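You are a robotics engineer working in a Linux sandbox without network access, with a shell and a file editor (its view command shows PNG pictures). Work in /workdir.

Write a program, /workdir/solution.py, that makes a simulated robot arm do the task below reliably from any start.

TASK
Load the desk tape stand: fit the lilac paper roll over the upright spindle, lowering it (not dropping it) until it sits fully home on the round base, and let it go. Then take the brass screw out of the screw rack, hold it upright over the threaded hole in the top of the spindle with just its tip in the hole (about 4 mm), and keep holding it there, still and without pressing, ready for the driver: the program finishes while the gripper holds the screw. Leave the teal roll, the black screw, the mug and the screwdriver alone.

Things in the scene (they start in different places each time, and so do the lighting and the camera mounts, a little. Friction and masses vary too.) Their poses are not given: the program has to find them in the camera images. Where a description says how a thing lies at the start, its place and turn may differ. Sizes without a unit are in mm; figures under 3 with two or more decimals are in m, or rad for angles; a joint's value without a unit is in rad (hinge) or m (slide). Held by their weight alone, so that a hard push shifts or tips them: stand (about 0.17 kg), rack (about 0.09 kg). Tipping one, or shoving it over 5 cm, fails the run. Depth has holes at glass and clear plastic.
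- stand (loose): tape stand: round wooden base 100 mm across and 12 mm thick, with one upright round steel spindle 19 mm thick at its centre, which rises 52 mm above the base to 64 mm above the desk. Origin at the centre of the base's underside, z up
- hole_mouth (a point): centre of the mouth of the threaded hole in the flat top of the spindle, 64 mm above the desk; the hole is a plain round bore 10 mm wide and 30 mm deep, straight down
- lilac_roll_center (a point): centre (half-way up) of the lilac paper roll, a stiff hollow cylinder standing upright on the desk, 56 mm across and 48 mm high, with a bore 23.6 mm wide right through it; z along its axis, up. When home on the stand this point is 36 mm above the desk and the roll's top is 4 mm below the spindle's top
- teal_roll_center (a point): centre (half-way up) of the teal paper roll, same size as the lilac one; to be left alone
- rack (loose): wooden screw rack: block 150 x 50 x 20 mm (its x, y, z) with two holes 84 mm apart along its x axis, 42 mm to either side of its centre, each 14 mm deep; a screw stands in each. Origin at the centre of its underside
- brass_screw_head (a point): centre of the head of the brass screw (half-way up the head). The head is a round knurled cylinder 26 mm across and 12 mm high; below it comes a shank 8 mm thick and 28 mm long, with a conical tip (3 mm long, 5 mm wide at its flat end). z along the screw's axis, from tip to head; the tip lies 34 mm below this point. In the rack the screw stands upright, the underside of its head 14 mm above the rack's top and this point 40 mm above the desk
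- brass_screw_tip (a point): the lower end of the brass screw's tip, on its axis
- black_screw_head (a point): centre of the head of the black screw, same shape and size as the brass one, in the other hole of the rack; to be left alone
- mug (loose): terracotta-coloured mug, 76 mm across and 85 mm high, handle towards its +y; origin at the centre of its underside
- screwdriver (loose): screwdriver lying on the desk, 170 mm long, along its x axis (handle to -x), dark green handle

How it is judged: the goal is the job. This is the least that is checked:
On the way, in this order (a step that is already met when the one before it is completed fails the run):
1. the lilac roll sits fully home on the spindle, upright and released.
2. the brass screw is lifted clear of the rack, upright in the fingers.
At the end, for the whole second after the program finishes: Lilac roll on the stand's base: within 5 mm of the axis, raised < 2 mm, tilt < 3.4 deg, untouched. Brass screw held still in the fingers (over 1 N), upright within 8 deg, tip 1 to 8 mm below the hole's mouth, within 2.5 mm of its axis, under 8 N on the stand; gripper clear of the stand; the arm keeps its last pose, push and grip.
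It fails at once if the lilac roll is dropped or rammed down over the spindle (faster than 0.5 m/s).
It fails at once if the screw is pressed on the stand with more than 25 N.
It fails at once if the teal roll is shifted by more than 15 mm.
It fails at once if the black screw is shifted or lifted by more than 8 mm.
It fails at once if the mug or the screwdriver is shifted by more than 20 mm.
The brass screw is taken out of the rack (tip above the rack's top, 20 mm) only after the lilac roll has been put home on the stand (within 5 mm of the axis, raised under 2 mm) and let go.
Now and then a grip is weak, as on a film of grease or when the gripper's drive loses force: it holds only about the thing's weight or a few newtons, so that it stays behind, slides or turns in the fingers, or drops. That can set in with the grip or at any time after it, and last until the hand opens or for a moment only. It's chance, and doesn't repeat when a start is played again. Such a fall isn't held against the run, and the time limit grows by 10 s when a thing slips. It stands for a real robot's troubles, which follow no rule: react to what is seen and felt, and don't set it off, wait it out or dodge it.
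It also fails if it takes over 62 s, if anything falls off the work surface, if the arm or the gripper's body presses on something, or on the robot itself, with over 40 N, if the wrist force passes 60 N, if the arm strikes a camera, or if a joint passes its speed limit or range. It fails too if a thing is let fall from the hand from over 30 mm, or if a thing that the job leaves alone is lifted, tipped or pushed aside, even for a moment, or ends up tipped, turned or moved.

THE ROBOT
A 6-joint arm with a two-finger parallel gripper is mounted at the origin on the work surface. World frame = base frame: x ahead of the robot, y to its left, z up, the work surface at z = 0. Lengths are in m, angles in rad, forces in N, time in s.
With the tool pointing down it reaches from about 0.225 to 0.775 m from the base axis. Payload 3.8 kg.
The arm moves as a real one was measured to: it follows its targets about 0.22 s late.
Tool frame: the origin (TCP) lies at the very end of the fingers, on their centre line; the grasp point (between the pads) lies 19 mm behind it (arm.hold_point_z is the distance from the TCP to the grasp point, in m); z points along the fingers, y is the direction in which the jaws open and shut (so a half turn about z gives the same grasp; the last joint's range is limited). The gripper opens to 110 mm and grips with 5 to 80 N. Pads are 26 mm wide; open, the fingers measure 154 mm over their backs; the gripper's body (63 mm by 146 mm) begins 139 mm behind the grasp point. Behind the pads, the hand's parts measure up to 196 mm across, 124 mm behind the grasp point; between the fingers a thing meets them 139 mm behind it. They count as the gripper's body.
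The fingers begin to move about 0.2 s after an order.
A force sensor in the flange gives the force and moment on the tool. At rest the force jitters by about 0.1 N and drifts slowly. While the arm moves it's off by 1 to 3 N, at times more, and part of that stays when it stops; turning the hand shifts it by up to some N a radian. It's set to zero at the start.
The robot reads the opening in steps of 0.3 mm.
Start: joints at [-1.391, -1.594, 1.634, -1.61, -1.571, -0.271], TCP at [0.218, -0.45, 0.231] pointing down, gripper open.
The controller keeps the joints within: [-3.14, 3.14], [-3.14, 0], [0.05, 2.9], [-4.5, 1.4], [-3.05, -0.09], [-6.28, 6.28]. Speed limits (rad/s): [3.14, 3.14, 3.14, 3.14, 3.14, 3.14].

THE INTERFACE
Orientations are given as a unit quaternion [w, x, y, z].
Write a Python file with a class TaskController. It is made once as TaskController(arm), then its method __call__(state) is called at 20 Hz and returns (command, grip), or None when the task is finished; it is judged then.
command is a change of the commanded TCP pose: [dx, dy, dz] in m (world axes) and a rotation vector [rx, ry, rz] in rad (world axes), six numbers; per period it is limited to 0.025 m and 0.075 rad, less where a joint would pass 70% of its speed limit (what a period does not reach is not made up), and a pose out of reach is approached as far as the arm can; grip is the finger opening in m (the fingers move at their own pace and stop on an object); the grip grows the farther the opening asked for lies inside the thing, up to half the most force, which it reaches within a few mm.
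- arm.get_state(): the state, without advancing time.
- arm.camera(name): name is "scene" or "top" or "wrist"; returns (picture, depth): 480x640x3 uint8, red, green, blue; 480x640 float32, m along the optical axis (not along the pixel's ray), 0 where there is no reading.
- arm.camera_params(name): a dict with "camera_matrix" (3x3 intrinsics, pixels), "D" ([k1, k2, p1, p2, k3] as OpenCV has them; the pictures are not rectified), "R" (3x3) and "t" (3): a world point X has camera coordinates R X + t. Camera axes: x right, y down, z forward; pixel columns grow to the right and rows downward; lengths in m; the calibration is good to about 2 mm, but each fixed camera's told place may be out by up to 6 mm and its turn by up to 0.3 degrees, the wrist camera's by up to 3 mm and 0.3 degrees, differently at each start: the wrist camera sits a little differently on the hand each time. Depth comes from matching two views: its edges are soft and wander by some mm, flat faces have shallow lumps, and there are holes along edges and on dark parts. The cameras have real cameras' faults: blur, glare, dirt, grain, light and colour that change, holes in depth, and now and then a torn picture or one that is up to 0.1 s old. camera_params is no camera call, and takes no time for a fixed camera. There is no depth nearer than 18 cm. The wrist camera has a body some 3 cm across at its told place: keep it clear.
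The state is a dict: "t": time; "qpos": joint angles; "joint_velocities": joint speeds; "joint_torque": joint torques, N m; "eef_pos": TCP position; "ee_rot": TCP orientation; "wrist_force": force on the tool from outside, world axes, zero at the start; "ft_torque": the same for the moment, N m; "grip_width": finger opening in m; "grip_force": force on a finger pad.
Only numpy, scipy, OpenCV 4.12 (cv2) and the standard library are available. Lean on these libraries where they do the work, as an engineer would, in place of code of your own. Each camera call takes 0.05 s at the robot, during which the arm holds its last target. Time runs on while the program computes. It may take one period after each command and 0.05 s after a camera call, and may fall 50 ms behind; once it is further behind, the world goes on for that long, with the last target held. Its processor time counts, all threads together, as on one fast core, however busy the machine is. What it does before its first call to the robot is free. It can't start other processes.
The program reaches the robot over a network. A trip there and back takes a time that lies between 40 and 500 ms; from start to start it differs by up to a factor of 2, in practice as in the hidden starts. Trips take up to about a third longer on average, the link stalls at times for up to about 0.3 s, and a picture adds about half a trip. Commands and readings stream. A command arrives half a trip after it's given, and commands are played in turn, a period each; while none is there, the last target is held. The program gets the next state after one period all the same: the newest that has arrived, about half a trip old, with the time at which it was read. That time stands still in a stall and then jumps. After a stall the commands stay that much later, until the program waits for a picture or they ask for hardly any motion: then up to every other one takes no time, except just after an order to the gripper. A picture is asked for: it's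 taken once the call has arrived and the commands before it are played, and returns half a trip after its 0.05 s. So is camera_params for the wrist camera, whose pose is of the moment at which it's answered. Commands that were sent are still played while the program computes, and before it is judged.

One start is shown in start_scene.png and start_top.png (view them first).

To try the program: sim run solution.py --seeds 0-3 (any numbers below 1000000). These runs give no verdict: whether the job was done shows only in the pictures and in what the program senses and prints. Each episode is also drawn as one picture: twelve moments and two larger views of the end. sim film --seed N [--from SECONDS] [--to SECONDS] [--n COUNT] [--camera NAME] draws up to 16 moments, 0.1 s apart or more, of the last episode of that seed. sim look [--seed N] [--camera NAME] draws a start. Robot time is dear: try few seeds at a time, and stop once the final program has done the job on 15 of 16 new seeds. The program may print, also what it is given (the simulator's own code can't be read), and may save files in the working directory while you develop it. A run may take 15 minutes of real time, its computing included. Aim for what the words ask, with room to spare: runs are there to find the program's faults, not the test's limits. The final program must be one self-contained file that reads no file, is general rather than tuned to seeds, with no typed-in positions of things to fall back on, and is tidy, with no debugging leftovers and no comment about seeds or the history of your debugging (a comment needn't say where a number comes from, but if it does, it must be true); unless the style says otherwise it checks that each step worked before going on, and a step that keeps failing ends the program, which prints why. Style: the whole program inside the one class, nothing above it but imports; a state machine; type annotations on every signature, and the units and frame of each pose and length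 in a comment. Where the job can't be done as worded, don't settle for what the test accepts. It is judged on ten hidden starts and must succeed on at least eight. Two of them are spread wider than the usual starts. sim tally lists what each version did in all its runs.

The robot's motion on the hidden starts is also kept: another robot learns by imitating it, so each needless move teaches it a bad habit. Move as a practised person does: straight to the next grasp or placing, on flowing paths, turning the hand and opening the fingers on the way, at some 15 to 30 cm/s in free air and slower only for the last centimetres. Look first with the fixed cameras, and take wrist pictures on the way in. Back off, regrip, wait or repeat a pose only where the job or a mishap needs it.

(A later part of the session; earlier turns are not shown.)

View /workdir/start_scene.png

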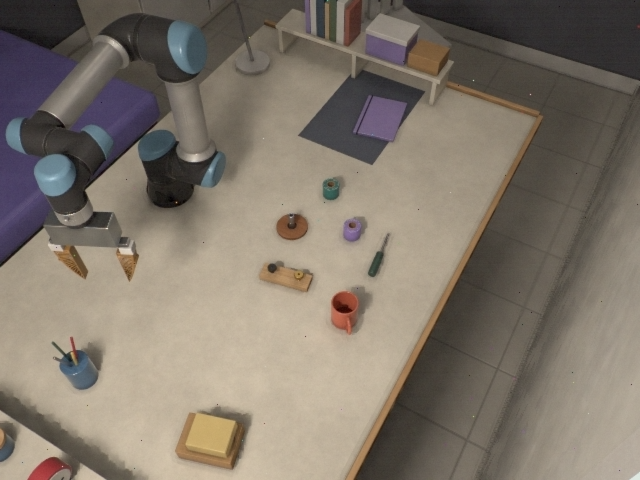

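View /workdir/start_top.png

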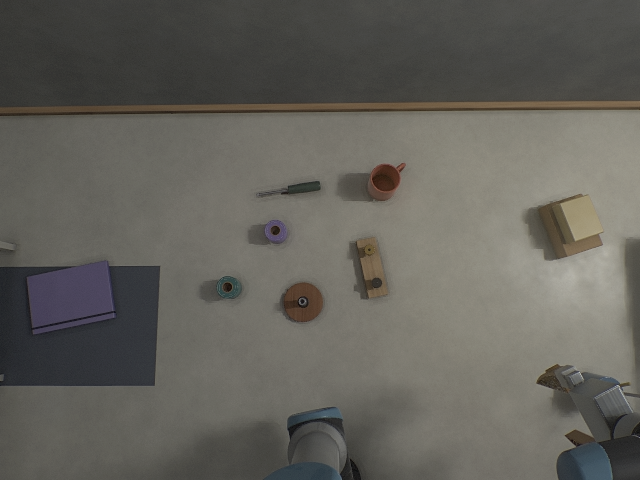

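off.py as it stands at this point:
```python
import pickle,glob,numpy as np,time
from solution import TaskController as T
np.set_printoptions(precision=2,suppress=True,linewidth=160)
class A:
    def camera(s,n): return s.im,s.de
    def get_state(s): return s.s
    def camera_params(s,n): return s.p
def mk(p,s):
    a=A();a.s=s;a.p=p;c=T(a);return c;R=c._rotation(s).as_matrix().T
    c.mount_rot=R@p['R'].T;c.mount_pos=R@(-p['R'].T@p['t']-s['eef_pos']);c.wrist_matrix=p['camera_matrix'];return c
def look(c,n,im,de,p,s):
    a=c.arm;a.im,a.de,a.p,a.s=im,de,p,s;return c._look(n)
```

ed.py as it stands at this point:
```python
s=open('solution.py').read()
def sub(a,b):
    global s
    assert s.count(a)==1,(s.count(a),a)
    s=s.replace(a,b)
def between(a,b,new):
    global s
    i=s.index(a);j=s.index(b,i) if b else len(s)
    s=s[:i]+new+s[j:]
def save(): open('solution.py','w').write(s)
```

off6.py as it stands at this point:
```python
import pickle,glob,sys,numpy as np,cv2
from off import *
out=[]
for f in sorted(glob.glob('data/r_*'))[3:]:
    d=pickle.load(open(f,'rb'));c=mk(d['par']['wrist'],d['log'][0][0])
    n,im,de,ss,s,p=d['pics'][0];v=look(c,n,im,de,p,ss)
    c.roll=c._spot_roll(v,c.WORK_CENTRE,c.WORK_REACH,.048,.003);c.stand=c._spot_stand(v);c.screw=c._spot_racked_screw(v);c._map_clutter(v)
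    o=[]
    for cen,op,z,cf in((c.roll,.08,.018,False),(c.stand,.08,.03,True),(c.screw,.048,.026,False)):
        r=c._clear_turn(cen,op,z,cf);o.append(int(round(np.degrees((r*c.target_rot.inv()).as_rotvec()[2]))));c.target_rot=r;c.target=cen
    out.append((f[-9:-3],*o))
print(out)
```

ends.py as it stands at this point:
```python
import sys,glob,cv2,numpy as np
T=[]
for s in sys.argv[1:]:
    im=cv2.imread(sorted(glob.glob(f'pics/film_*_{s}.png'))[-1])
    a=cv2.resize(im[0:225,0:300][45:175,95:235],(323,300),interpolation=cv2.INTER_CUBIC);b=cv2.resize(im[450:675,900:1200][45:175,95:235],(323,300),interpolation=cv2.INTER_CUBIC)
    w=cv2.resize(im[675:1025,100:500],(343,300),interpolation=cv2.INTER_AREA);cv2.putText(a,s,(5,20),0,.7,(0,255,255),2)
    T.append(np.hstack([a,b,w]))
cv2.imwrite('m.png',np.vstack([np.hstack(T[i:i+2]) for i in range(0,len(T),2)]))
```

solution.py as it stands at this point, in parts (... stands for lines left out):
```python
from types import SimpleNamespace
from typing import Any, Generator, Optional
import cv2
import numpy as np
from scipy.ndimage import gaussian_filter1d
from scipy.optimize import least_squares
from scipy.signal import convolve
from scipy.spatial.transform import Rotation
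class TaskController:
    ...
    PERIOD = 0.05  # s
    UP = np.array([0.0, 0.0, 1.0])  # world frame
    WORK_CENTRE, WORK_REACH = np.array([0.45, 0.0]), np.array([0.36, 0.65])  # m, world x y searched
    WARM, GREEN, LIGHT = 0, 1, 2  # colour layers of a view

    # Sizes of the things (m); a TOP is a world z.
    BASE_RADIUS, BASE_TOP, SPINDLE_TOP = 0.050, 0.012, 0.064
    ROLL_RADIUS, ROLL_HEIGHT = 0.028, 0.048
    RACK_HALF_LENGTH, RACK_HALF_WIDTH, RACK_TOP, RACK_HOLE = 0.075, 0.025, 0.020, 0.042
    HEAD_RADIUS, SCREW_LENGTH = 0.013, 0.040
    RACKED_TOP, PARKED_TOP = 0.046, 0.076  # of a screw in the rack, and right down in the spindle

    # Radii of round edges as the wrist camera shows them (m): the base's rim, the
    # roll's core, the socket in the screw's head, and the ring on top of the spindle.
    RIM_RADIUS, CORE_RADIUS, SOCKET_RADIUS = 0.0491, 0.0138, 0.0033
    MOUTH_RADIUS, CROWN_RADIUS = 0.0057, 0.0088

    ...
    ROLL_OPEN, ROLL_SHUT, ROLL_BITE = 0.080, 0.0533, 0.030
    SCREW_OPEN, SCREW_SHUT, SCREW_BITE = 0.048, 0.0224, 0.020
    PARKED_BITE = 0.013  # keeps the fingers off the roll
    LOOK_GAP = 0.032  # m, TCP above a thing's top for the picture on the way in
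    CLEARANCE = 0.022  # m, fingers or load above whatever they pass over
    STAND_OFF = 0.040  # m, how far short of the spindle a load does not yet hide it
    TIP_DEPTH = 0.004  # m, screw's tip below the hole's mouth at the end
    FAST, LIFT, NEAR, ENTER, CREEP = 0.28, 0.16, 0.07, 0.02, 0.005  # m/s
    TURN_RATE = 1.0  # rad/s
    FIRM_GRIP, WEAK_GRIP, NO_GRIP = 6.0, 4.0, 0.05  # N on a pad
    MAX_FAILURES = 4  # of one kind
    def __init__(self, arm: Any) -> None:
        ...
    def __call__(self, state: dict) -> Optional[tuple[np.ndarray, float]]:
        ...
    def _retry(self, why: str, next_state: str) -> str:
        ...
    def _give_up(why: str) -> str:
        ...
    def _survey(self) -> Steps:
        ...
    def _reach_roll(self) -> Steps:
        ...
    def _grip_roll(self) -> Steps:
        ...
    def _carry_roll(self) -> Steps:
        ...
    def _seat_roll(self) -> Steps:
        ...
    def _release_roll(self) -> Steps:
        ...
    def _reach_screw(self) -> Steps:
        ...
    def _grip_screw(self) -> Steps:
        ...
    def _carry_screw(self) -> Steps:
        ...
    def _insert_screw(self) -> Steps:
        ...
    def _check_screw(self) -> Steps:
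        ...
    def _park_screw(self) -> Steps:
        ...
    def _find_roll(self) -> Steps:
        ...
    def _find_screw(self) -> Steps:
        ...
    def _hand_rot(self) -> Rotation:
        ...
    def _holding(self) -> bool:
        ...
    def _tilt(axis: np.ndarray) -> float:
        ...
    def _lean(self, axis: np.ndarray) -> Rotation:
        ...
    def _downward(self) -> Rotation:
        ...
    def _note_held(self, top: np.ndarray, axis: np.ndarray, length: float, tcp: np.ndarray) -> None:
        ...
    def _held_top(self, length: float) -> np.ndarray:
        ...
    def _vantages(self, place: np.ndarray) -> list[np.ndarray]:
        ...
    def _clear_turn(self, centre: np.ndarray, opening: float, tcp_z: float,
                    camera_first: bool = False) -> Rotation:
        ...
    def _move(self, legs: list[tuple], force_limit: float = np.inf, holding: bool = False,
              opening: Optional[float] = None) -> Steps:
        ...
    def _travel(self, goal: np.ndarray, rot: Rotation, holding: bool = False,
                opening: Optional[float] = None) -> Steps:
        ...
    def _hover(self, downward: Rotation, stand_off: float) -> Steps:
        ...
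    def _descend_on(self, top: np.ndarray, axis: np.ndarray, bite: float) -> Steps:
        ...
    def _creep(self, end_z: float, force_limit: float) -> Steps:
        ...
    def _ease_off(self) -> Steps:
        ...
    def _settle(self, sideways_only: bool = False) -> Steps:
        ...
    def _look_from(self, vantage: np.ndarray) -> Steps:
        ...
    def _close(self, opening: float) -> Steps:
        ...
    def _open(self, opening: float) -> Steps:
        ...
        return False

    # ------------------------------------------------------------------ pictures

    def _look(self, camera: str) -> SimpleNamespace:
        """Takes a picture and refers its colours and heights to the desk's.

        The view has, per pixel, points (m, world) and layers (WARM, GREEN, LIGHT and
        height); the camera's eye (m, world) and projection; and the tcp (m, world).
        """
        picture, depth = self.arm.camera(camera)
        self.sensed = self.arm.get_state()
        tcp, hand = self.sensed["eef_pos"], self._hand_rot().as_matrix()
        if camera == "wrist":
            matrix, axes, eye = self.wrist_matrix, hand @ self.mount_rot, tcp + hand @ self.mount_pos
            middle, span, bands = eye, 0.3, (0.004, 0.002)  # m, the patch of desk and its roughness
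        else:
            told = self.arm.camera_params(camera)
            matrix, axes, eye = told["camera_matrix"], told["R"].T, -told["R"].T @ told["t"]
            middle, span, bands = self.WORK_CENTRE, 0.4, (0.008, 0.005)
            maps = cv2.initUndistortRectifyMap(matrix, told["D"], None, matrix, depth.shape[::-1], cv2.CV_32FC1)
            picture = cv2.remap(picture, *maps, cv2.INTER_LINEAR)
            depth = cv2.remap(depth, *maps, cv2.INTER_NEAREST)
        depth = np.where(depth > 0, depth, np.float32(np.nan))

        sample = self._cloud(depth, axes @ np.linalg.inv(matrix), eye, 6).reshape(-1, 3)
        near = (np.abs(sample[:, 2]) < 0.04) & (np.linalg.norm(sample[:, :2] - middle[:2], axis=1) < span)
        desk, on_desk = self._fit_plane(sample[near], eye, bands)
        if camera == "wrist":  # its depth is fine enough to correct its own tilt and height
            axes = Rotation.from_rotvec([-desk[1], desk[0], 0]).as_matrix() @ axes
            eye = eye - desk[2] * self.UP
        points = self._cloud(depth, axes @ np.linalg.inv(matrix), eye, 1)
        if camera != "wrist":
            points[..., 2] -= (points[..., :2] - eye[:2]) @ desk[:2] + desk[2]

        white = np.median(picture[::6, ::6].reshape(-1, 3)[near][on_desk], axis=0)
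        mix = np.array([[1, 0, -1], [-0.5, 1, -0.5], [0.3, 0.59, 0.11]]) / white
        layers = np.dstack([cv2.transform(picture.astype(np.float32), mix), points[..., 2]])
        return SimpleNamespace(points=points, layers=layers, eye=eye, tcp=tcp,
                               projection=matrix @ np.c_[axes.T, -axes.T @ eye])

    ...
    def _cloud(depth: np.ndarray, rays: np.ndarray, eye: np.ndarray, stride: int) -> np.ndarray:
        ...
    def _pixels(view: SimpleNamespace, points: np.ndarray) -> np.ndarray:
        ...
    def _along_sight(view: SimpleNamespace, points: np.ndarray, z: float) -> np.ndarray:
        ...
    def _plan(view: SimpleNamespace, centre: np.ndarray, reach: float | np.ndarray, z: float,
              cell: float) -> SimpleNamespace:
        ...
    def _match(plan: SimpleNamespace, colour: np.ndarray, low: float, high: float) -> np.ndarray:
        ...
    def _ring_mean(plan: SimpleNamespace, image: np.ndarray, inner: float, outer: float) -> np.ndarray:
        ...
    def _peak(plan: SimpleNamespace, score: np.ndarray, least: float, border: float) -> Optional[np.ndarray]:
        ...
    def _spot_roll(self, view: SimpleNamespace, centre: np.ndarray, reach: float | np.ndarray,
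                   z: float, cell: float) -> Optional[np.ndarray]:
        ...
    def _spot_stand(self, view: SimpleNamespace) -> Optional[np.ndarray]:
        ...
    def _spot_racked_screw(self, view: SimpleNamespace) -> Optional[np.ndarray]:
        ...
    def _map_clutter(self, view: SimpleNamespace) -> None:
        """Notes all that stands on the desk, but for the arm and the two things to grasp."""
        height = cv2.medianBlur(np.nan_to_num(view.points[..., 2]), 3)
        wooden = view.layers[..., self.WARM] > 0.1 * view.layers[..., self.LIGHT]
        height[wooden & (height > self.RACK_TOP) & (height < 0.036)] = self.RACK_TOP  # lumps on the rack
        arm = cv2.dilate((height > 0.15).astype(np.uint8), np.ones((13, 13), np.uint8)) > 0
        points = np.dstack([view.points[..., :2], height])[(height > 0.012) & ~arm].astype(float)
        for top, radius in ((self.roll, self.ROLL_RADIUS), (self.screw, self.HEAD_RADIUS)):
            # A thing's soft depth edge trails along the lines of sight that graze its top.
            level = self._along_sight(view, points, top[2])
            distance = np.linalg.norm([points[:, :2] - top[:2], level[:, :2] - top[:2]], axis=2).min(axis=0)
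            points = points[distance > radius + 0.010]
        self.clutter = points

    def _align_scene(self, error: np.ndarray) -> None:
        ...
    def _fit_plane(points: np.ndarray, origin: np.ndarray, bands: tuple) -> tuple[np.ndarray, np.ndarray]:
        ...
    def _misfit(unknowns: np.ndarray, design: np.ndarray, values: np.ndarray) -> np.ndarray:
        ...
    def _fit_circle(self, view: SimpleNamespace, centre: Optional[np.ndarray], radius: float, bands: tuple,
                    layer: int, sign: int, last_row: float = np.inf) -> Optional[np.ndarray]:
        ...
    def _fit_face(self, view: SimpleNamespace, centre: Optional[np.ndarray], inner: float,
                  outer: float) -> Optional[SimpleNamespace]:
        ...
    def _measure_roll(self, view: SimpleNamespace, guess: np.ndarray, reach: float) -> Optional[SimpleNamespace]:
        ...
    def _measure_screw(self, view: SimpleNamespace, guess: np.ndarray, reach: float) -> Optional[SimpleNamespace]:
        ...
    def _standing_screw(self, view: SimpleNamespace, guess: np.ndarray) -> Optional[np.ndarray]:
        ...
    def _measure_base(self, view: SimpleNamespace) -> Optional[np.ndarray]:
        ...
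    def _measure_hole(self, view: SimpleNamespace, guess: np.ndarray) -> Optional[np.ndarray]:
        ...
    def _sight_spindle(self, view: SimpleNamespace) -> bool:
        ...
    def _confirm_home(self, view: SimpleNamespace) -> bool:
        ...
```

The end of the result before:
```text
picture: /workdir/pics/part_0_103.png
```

```bash
cd /workdir; cat > off8.py <<'E'
import pickle,glob,sys,numpy as np,cv2
from off import *
from scipy.spatial import cKDTree
for f in sorted(glob.glob('data/r_*'))[3:]:
    d=pickle.load(open(f,'rb'));c=mk(d['par']['wrist'],d['log'][0][0])
    n,im,de,ss,s,p=d['pics'][0];v=look(c,n,im,de,p,ss)
    c.roll=c._spot_roll(v,c.WORK_CENTRE,c.WORK_REACH,.048,.003);c.stand=c._spot_stand(v);c.screw=c._spot_racked_screw(v);c._map_clutter(v)
    P=c.clutter;P=P[(abs(P[:,1])<.42)&(P[:,0]>.3)&(P[:,0]<.85)];ds=np.linalg.norm(P[:,:2]-c.stand[:2],axis=1)
    M=P[(ds>.04)&(P[:,2]>.06)];cen=np.median(M,0);M=M[np.linalg.norm(M[:,:2]-cen[:2],axis=1)<.06]
    a=np.arctan2(*(M[:,:2]-cen[:2]).T);sec=[M[(a//(np.pi/2))==k,2].max(initial=0) for k in(-2,-1,0,1)]
    print(f[-9:],'mug quadrants',np.round(np.array(sec)*1e3),'spindle %.0f'%(P[ds<.04,2].max()*1e3))
E
python3 off8.py
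```

View /workdir/pics/part_0_103.png

```text
8287.7.pk mug quadrants [66. 69. 69. 73.] spindle 51
8288.6.pk mug quadrants [75. 76. 72. 75.] spindle 51
8291.1.pk mug quadrants [74. 76. 70. 75.] spindle 51
8295.4.pk mug quadrants [75. 75. 76. 75.] spindle 55
8334.4.pk mug quadrants [70. 74. 71. 75.] spindle 54
8337.2.pk mug quadrants [72. 70. 67. 78.] spindle 53
8338.0.pk mug quadrants [76. 72. 73. 76.] spindle 54
8339.9.pk mug quadrants [72. 70. 69. 72.] spindle 54
8456.6.pk mug quadrants [75. 75. 76. 75.] spindle 55
8457.5.pk mug quadrants [71. 73. 74. 75.] spindle 53
8460.0.pk mug quadrants [74. 71. 72. 74.] spindle 56
8484.7.pk mug quadrants [76. 72. 73. 76.] spindle 54
8573.1.pk mug quadrants [70. 72. 77. 79.] spindle 54
8586.3.pk mug quadrants [74. 71. 71. 74.] spindle 55
8587.5.pk mug quadrants [68. 69. 71. 73.] spindle 53
8589.3.pk mug quadrants [73. 71. 73. 72.] spindle 53
9119.0.pk mug quadrants [70. 72. 77. 79.] spindle 54
9198.4.pk mug quadrants [74. 76. 70. 75.] spindle 51
9309.4.pk mug quadrants [74. 75. 72. 74.] spindle 52
9398.1.pk mug quadrants [67. 72. 72. 74.] spindle 52
9544.6.pk mug quadrants [70. 74. 69. 76.] spindle 52
9548.3.pk mug quadrants [71. 74. 72. 70.] spindle 51
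9552.7.pk mug quadrants [69. 77. 69. 76.] spindle 53
9558.1.pk mug quadrants [73. 74. 75. 75.] spindle 53
```

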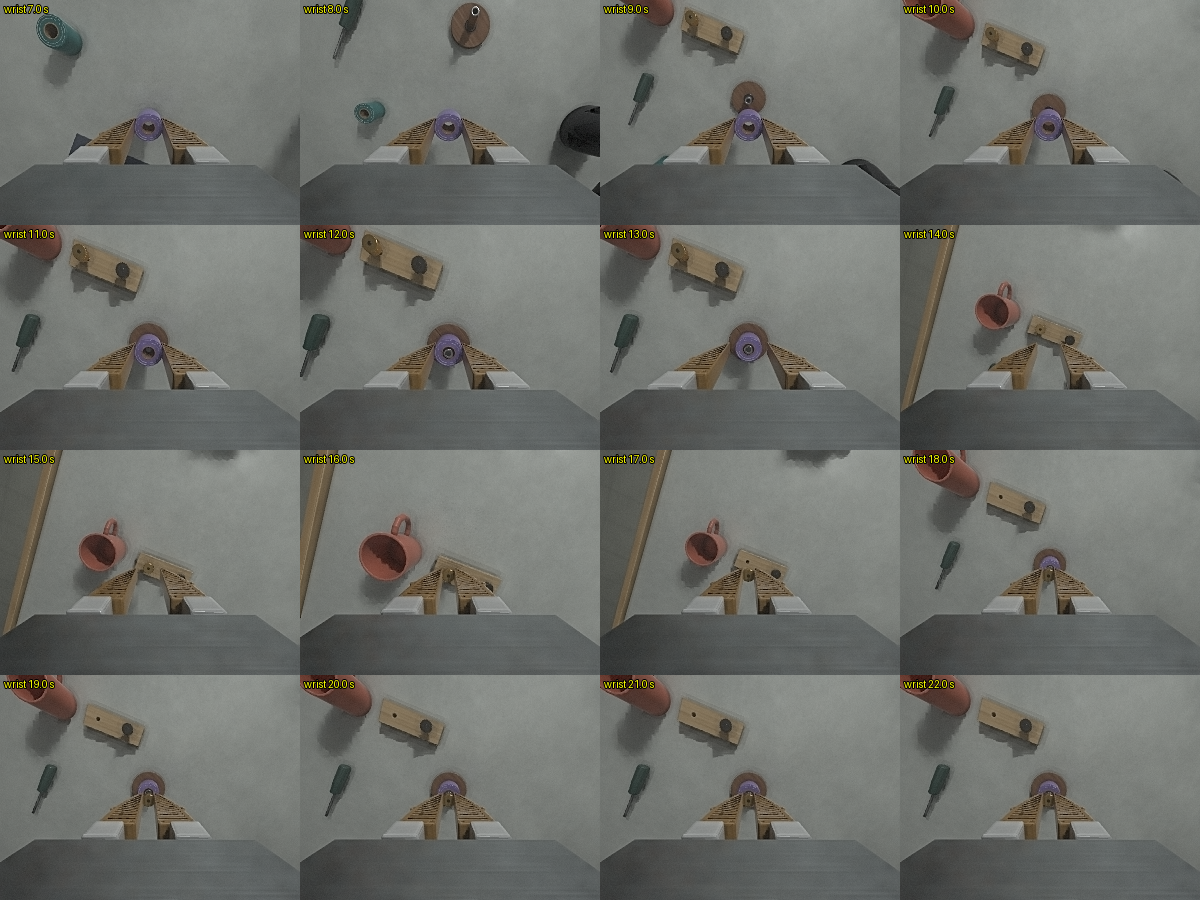

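```bash
cd /workdir; python3 - <<'E'
from ed import *
sub('''        arm = cv2.dilate(''','''        height[(height > 0.061) & (height < self.MUG_TOP)] = self.MUG_TOP  # its thin rim reads too low
        arm = cv2.dilate(''')
sub("    HEAD_RADIUS, SCREW_LENGTH = 0.013, 0.040\n","    HEAD_RADIUS, SCREW_LENGTH, MUG_TOP = 0.013, 0.040, 0.085\n")
sub("# its thin rim reads too low","# the mug's thin rim reads low")
save()
E
python3 off8.py | head -8; python3 off6.py; python3 - <<'E'
import ast,re
src=open('/workdir/solution.py').read();t=ast.parse(src)
print([type(n).__name__ for n in t.body])
for n in ast.walk(t):
    if isinstance(n,ast.FunctionDef):
        if n.returns is None or any(a.annotation is None for a in n.args.args if a.arg!='self'): print('unannotated',n.name)
        if n.name[:2]!='__' and src.count('self.'+n.name)==0: print('unused',n.name)
for c in set(re.findall(r'\b[A-Z][A-Z_]{2,}\b',src)):
    if 'self.'+c not in src: print('const?',c)
E
sed -n 1,130p solution.py
```

```text
8287.7.pk mug quadrants [85. 85. 85. 85.] spindle 51
8288.6.pk mug quadrants [85. 85. 85. 85.] spindle 51
8291.1.pk mug quadrants [85. 85. 85. 85.] spindle 51
8295.4.pk mug quadrants [85. 85. 85. 85.] spindle 55
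8334.4.pk mug quadrants [85. 85. 85. 85.] spindle 54
8337.2.pk mug quadrants [85. 85. 85. 85.] spindle 53
8338.0.pk mug quadrants [85. 85. 85. 85.] spindle 54
8339.9.pk mug quadrants [85. 85. 85. 85.] spindle 54
[('8287.7', 0, 0, 0), ('8288.6', -30, 0, 0), ('8291.1', 0, 0, 0), ('8295.4', 0, 0, 0), ('8334.4', 0, 0, 0), ('8337.2', 0, 0, 0), ('8338.0', 0, 0, 0), ('8339.9', 30, 0, 0), ('8456.6', 0, 0, 0), ('8457.5', 0, 0, 0), ('8460.0', 0, 0, 0), ('8484.7', 0, 0, 0), ('8573.1', 0, 0, 0), ('8586.3', 0, 0, 0), ('8587.5', 0, 0, 0), ('8589.3', 0, 0, 0), ('9119.0', 0, 0, 0), ('9198.4', 0, 0, 0), ('9309.4', 0, 0, 0), ('9398.1', 0, 0, 0), ('9544.6', 0, -45, 0), ('9548.3', 0, 0, 0), ('9552.7', 0, 0, 0), ('9558.1', 0, 0, 0)]
['ImportFrom', 'ImportFrom', 'Import', 'Import', 'ImportFrom', 'ImportFrom', 'ImportFrom', 'ImportFrom', 'ClassDef']
const? WARP_INVERSE_MAP
const? INTER_LINEAR
const? GREEN
const? INTER_NEAREST
const? TOP
const? INTER_CUBIC
const? TCP
from types import SimpleNamespace
from typing import Any, Generator, Optional

import cv2
import numpy as np
from scipy.ndimage import gaussian_filter1d
from scipy.optimize import least_squares
from scipy.signal import convolve
from scipy.spatial.transform import Rotation


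class TaskController:
    """Fits the lilac roll over the spindle, then holds the brass screw's tip in its hole.

    A state machine. Each state is a generator method that yields one motion
    command per period and returns the name of the next state:

        survey -> reach_roll -> grip_roll -> carry_roll -> seat_roll -> release_roll
        -> reach_screw -> grip_screw -> carry_screw -> insert_screw -> check_screw

    The states find_roll, find_screw and park_screw deal with slips.

    Every length and position is in m, angle in rad, force in N and time in s.
    Positions, directions and orientations are in the world frame (z up from
    the desk) unless marked as tool frame.
    """

    Steps = Generator[np.ndarray, None, Any]  # commands: world translation (m), rotation vector (rad)

    PERIOD = 0.05  # s
    UP = np.array([0.0, 0.0, 1.0])  # world frame
    WORK_CENTRE, WORK_REACH = np.array([0.45, 0.0]), np.array([0.36, 0.65])  # m, world x y searched
    WARM, GREEN, LIGHT = 0, 1, 2  # colour layers of a view

    # Sizes of the things (m); a TOP is a world z.
    BASE_RADIUS, BASE_TOP, SPINDLE_TOP = 0.050, 0.012, 0.064
    ROLL_RADIUS, ROLL_HEIGHT = 0.028, 0.048
    RACK_HALF_LENGTH, RACK_HALF_WIDTH, RACK_TOP, RACK_HOLE = 0.075, 0.025, 0.020, 0.042
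    HEAD_RADIUS, SCREW_LENGTH, MUG_TOP = 0.013, 0.040, 0.085
    RACKED_TOP, PARKED_TOP = 0.046, 0.076  # of a screw in the rack, and right down in the spindle

    # Radii of round edges as the wrist camera shows them (m): the base's rim, the
    # roll's core, the socket in the screw's head, and the ring on top of the spindle.
    RIM_RADIUS, CORE_RADIUS, SOCKET_RADIUS = 0.0491, 0.0138, 0.0033
    MOUTH_RADIUS, CROWN_RADIUS = 0.0057, 0.0088

    # Finger openings (m), and the bite: how far the TCP reaches below a thing's top (m).
    ROLL_OPEN, ROLL_SHUT, ROLL_BITE = 0.080, 0.0533, 0.030
    SCREW_OPEN, SCREW_SHUT, SCREW_BITE = 0.048, 0.0224, 0.020
    PARKED_BITE = 0.013  # keeps the fingers off the roll

    LOOK_GAP = 0.032  # m, TCP above a thing's top for the picture on the way in
    CLEARANCE = 0.022  # m, fingers or load above whatever they pass over
    STAND_OFF = 0.040  # m, how far short of the spindle a load does not yet hide it
    TIP_DEPTH = 0.004  # m, screw's tip below the hole's mouth at the end

    FAST, LIFT, NEAR, ENTER, CREEP = 0.28, 0.16, 0.07, 0.02, 0.005  # m/s
    TURN_RATE = 1.0  # rad/s
    FIRM_GRIP, WEAK_GRIP, NO_GRIP = 6.0, 4.0, 0.05  # N on a pad
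    MAX_FAILURES = 4  # of one kind

    def __init__(self, arm: Any) -> None:
        cv2.setNumThreads(1)
        self.arm = arm
        self.states = {
            "survey": self._survey,
            "reach_roll": self._reach_roll,
            "grip_roll": self._grip_roll,
            "carry_roll": self._carry_roll,
            "seat_roll": self._seat_roll,
            "release_roll": self._release_roll,
            "reach_screw": self._reach_screw,
            "grip_screw": self._grip_screw,
            "carry_screw": self._carry_screw,
            "insert_screw": self._insert_screw,
            "check_screw": self._check_screw,
            "find_roll": self._find_roll,
            "find_screw": self._find_screw,
            "park_screw": self._park_screw,
        }
        self.running = self._survey()
        self.failures: dict[str, int] = {}

        self.sensed = arm.get_state()
        self.target = self.sensed["eef_pos"].copy()  # m, world: commanded TCP position
        self.target_rot = self._hand_rot()  # world: commanded TCP orientation
        self.grip = self.sensed["grip_width"]  # m, commanded opening

        told = arm.camera_params("wrist")
        to_tool = self.target_rot.as_matrix().T
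        self.wrist_matrix = told["camera_matrix"]  # pixels
        self.mount_rot = to_tool @ told["R"].T  # tool frame: the wrist camera's axes
        self.mount_pos = to_tool @ (-told["R"].T @ told["t"] - self.target)  # m, tool frame
        self.mount_error = 0.0  # m, tool frame y: where that camera sees the fingers' middle

        self.roll = np.zeros(3)  # m, world: centre of the roll's top face
        self.screw = np.zeros(3)  # m, world: centre of the brass screw's top face
        self.stand = np.zeros(3)  # m, world: centre of the base's top face
        self.clutter = np.zeros((0, 3))  # m, world: points on the things to keep clear of
        self.scene_aligned = False  # whether the fixed camera's error has been taken out
        self.hole_known = False  # whether self.stand is centred on the hole itself
        self.hole_rot = self.target_rot  # world: TCP orientation when the hole was seen
        self.held_end = np.zeros(3)  # m, tool frame: centre of the held thing's lower end
        self.held_axis = -self.UP  # tool frame: direction from that end to its top

    def __call__(self, state: dict) -> Optional[tuple[np.ndarray, float]]:
        self.sensed = state
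        while True:
            try:
                step = next(self.running)
            except StopIteration as stop:
                if stop.value == "finished":
                    return None
                self.running = self.states[stop.value]()
                continue
            self.target = self.target + step[:3]
            self.target_rot = Rotation.from_rotvec(step[3:]) * self.target_rot
            return step, self.grip

    def _retry(self, why: str, next_state: str) -> str:
        """Counts a failed step, and ends the program if it keeps failing."""
        self.failures[why] = self.failures.get(why, 0) + 1
        if self.failures[why] >= self.MAX_FAILURES:
            return self._give_up(f"{why}, {self.MAX_FAILURES} times")
        print(f"Trying again: {why}.")
        return next_state

    @staticmethod
    def _give_up(why: str) -> str:
        print(f"Giving up: {why}.")
```

```bash
cd /workdir; python3 - <<'E'
from ed import *
sub("    WARM, GREEN, LIGHT = 0, 1, 2  # colour layers of a view","    WARM, LIGHT = 0, 2  # layers of a view: red less blue, and brightness")
sub("(WARM, GREEN, LIGHT and","(warm, green, light and")
save()
E
md5sum solution.py; sim run solution.py --seeds 200-207 | grep -v drawn; python3 ends.py 200 201 202 203 204 205 206 207
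```

View /workdir/m.png

```text
731924032128dd1cc82deecf29b33797  solution.py
seed 200: ran (21.62 s, 0.33 s of it while the program computed)
  peaks (forces smoothed over 0.04 s; joint_speed as a share of its limit): {'wrist_N': 10.89, 'joint_speed': 0.33}
  printed:
    Done: the roll is home and the screw is held with its tip in the hole.
seed 201: ran (21.03 s, 0.33 s of it while the program computed)
  peaks (forces smoothed over 0.04 s; joint_speed as a share of its limit): {'wrist_N': 8.14, 'joint_speed': 0.29}
  printed:
    Done: the roll is home and the screw is held with its tip in the hole.
seed 202: ran (20.27 s, 0.37 s of it while the program computed)
  peaks (forces smoothed over 0.04 s; joint_speed as a share of its limit): {'wrist_N': 11.82, 'joint_speed': 0.21}
  printed:
    Done: the roll is home and the screw is held with its tip in the hole.
seed 203: ran (20.53 s, 0.33 s of it while the program computed)
  peaks (forces smoothed over 0.04 s; joint_speed as a share of its limit): {'wrist_N': 9.99, 'joint_speed': 0.31}
  printed:
    Done: the roll is home and the screw is held with its tip in the hole.
seed 204: ran (26.05 s, 0.38 s of it while the program computed)
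  peaks (forces smoothed over 0.04 s; joint_speed as a share of its limit): {'wrist_N': 8.67, 'joint_speed': 0.26}
  printed:
    Trying again: the roll slipped out.
    Done: the roll is home and the screw is held with its tip in the hole.
seed 205: ran (19.74 s, 0.59 s of it while the program computed)
  peaks (forces smoothed over 0.04 s; joint_speed as a share of its limit): {'wrist_N': 7.13, 'joint_speed': 0.24}
  printed:
    Done: the roll is home and the screw is held with its tip in the hole.
seed 206: ran (21.84 s, 0.29 s of it while the program computed)
  peaks (forces smoothed over 0.04 s; joint_speed as a share of its limit): {'wrist_N': 14.73, 'joint_speed': 0.23}
  printed:
    Done: the roll is home and the screw is held with its tip in the hole.
seed 207: ran (21.04 s, 0.28 s of it while the program computed)
  peaks (forces smoothed over 0.04 s; joint_speed as a share of its limit): {'wrist_N': 8.71, 'joint_speed': 0.24}
  printed:
    Done: the roll is home and the screw is held with its tip in the hole.
8 run
```

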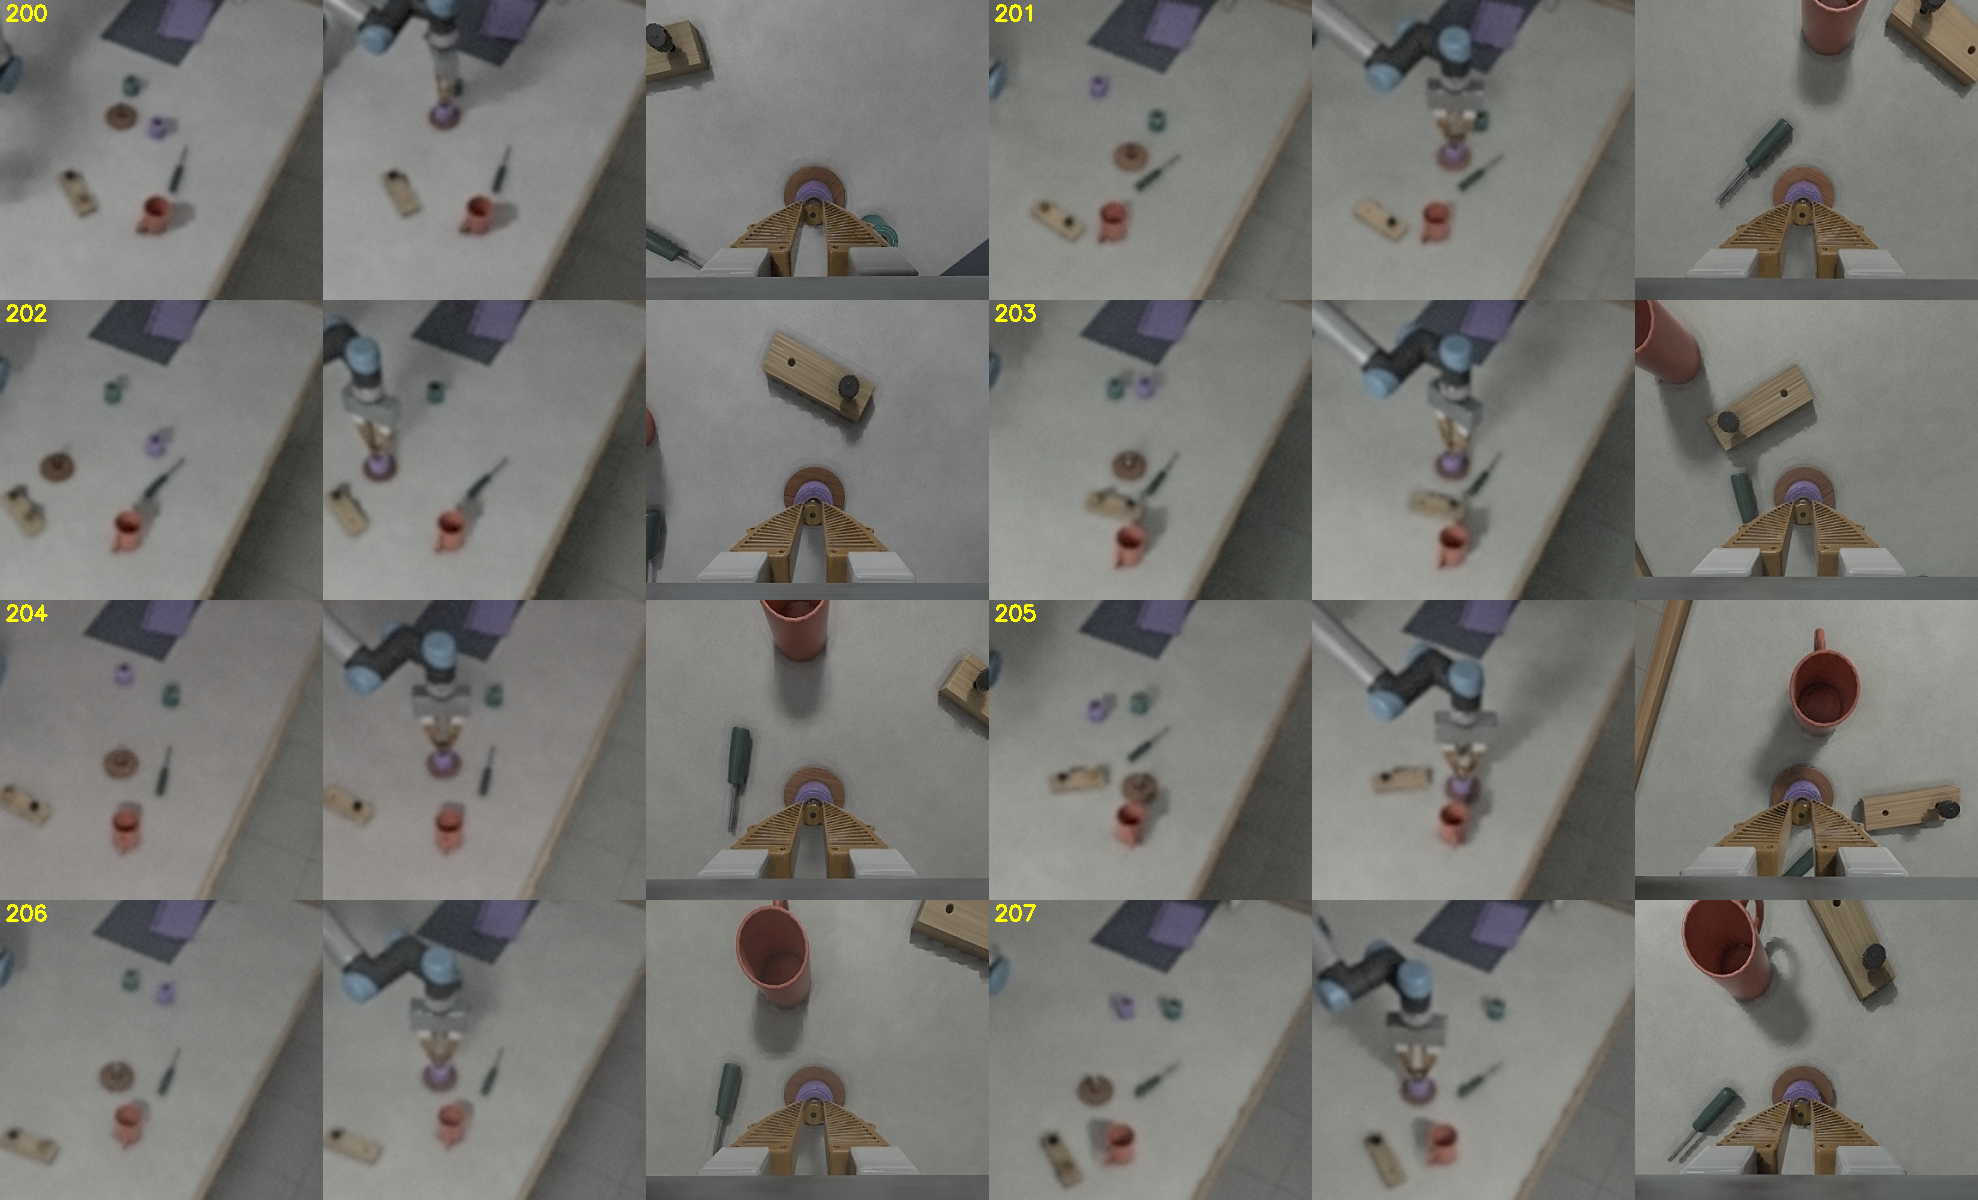

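```bash
cd /workdir; md5sum solution.py; sim run solution.py --seeds 208-215 | grep -v drawn; python3 ends.py 208 209 210 211 212 213 214 215; sim film --seed 204 --from 5.5 --to 11.5 --n 16 --camera wrist
```

View /workdir/m.png

```text
731924032128dd1cc82deecf29b33797  solution.py
seed 208: ran (21.48 s, 0.24 s of it while the program computed)
  peaks (forces smoothed over 0.04 s; joint_speed as a share of its limit): {'wrist_N': 6.54, 'joint_speed': 0.24}
  printed:
    Done: the roll is home and the screw is held with its tip in the hole.
seed 209: ran (21.35 s, 0.44 s of it while the program computed)
  peaks (forces smoothed over 0.04 s; joint_speed as a share of its limit): {'wrist_N': 9.38, 'joint_speed': 0.22}
  printed:
    Done: the roll is home and the screw is held with its tip in the hole.
seed 210: ran (22.12 s, 0.51 s of it while the program computed)
  peaks (forces smoothed over 0.04 s; joint_speed as a share of its limit): {'wrist_N': 8.29, 'joint_speed': 0.2}
  printed:
    Done: the roll is home and the screw is held with its tip in the hole.
seed 211: ran (21.83 s, 0.42 s of it while the program computed)
  peaks (forces smoothed over 0.04 s; joint_speed as a share of its limit): {'wrist_N': 11.01, 'joint_speed': 0.21}
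  printed:
    Done: the roll is home and the screw is held with its tip in the hole.
seed 212: ran (21.27 s, 0.43 s of it while the program computed)
  peaks (forces smoothed over 0.04 s; joint_speed as a share of its limit): {'wrist_N': 13.04, 'joint_speed': 0.22}
  printed:
    Done: the roll is home and the screw is held with its tip in the hole.
seed 213: ran (21.79 s, 0.62 s of it while the program computed)
  peaks (forces smoothed over 0.04 s; joint_speed as a share of its limit): {'wrist_N': 8.52, 'joint_speed': 0.25}
  printed:
    Done: the roll is home and the screw is held with its tip in the hole.
seed 214: ran (21.99 s, 0.67 s of it while the program computed)
  peaks (forces smoothed over 0.04 s; joint_speed as a share of its limit): {'wrist_N': 11.88, 'joint_speed': 0.3}
  printed:
    Done: the roll is home and the screw is held with its tip in the hole.
seed 215: ran (20.41 s, 0.44 s of it while the program computed)
  peaks (forces smoothed over 0.04 s; joint_speed as a share of its limit): {'wrist_N': 7.75, 'joint_speed': 0.22}
  printed:
    Done: the roll is home and the screw is held with its tip in the hole.
8 run
picture: /workdir/pics/part_1_204.png
```

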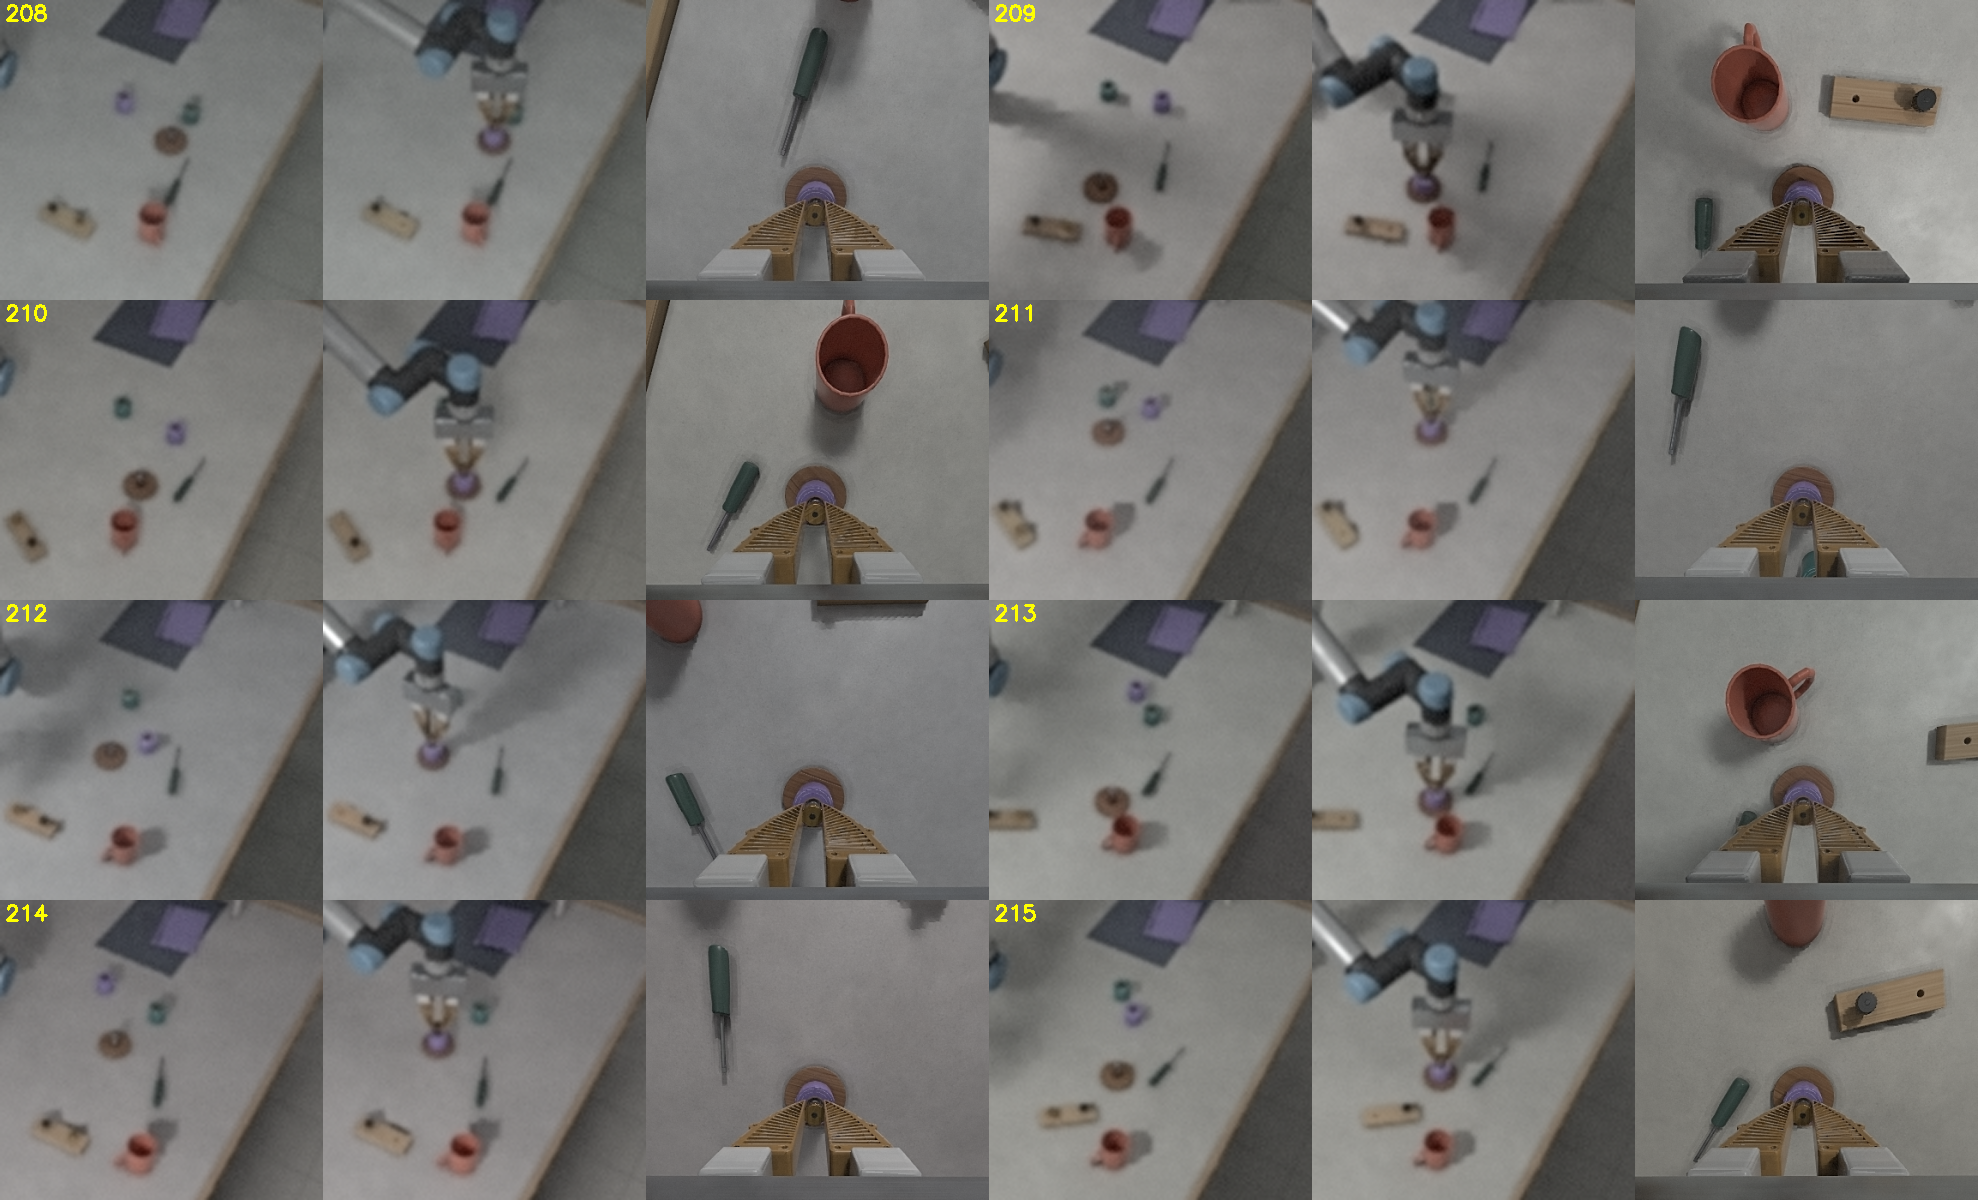

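View /workdir/pics/part_1_204.png

```bash
cd /workdir; sim tally; mkdir -p scratch; for f in *.py m.png t0.png t1.png data; do [ $f != solution.py ] && mv $f scratch/; done; rm -rf __pycache__; md5sum solution.py; ls
```

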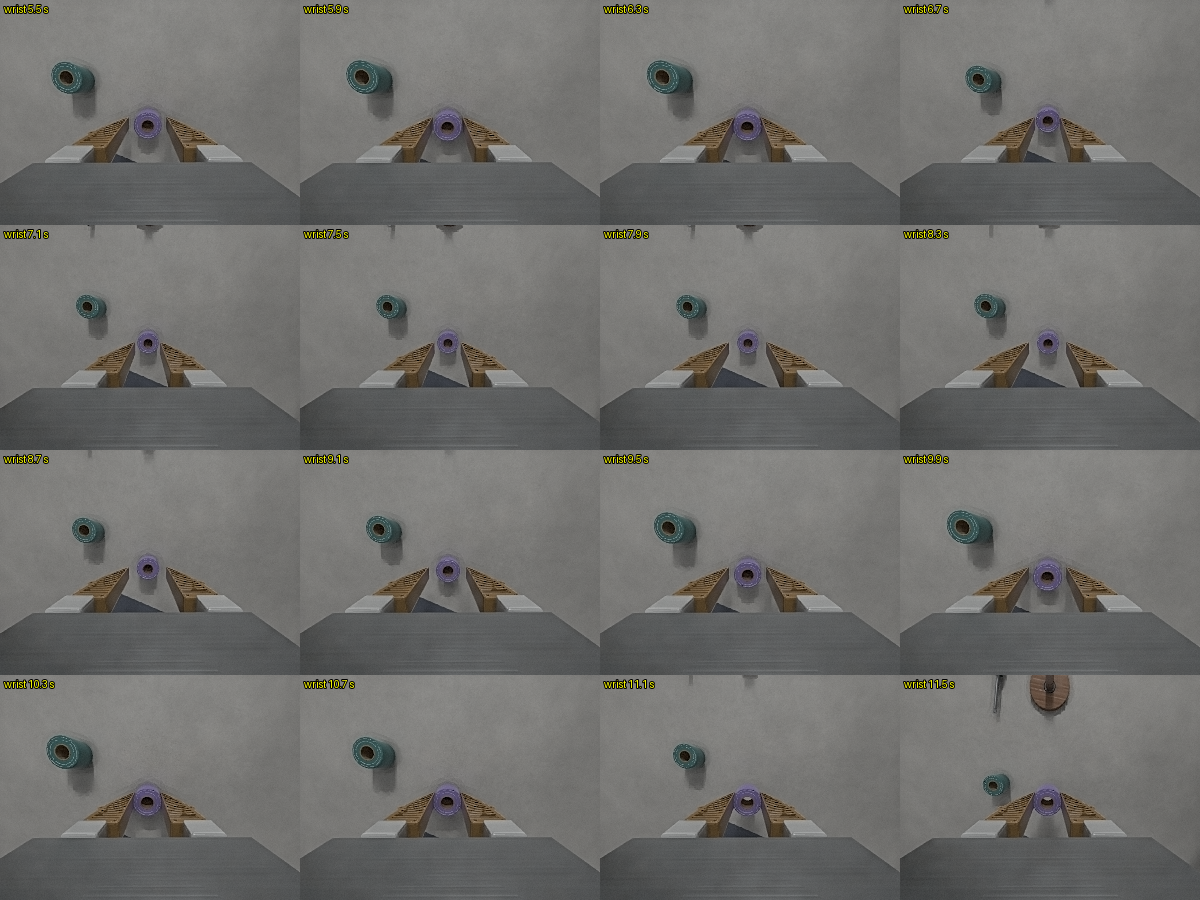

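```text
versions 1-1: 2 runs
version 2, probe1.py: 1 runs, on seeds 2; peak wrist force 14 N, highest fall 0 mm, largest shift of a thing to be left alone 0 mm
version 3, dev.py: 3 runs, on seeds 4-6; peak wrist force 12 N, highest fall 0 mm, largest shift of a thing to be left alone 0 mm
version 4, dev.py: 8 runs, on seeds 7-14; peak wrist force 12 N, highest fall 0 mm, largest shift of a thing to be left alone 0 mm
version 5, dev.py: 4 runs, on seeds 7,12,15-16; peak wrist force 14 N, highest fall 0 mm, largest shift of a thing to be left alone 0 mm
version 6, dev.py: 4 runs, on seeds 20-23; peak wrist force 9 N, highest fall 68 mm, largest shift of a thing to be left alone 0 mm
version 7, dev.py: 1 runs, on seeds 22; peak wrist force 10 N, highest fall 42 mm, largest shift of a thing to be left alone 0 mm
version 8, dev.py: 1 runs, on seeds 8; peak wrist force 35 N, highest fall 0 mm, largest shift of a thing to be left alone 0 mm
version 9, dev.py: 1 runs, on seeds 24; peak wrist force 12 N, highest fall 3 mm, largest shift of a thing to be left alone 0 mm
version 10, dev.py: 1 runs, on seeds 25; peak wrist force 3 N, highest fall 15 mm, largest shift of a thing to be left alone 0 mm
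version 11, dev.py: 4 runs, on seeds 30-33; peak wrist force 14 N, highest fall 0 mm, largest shift of a thing to be left alone 0 mm
version 12, solution.py: 8 runs, on seeds 100-107; peak wrist force 12 N, highest fall 0 mm, largest shift of a thing to be left alone 0 mm
version 13, solution.py as it stands: 16 runs, on seeds 200-215; peak wrist force 15 N, highest fall 0 mm, largest shift of a thing to be left alone 0 mm
731924032128dd1cc82deecf29b33797  solution.py
pics
scratch
solution.py
start_scene.png
start_top.png
```

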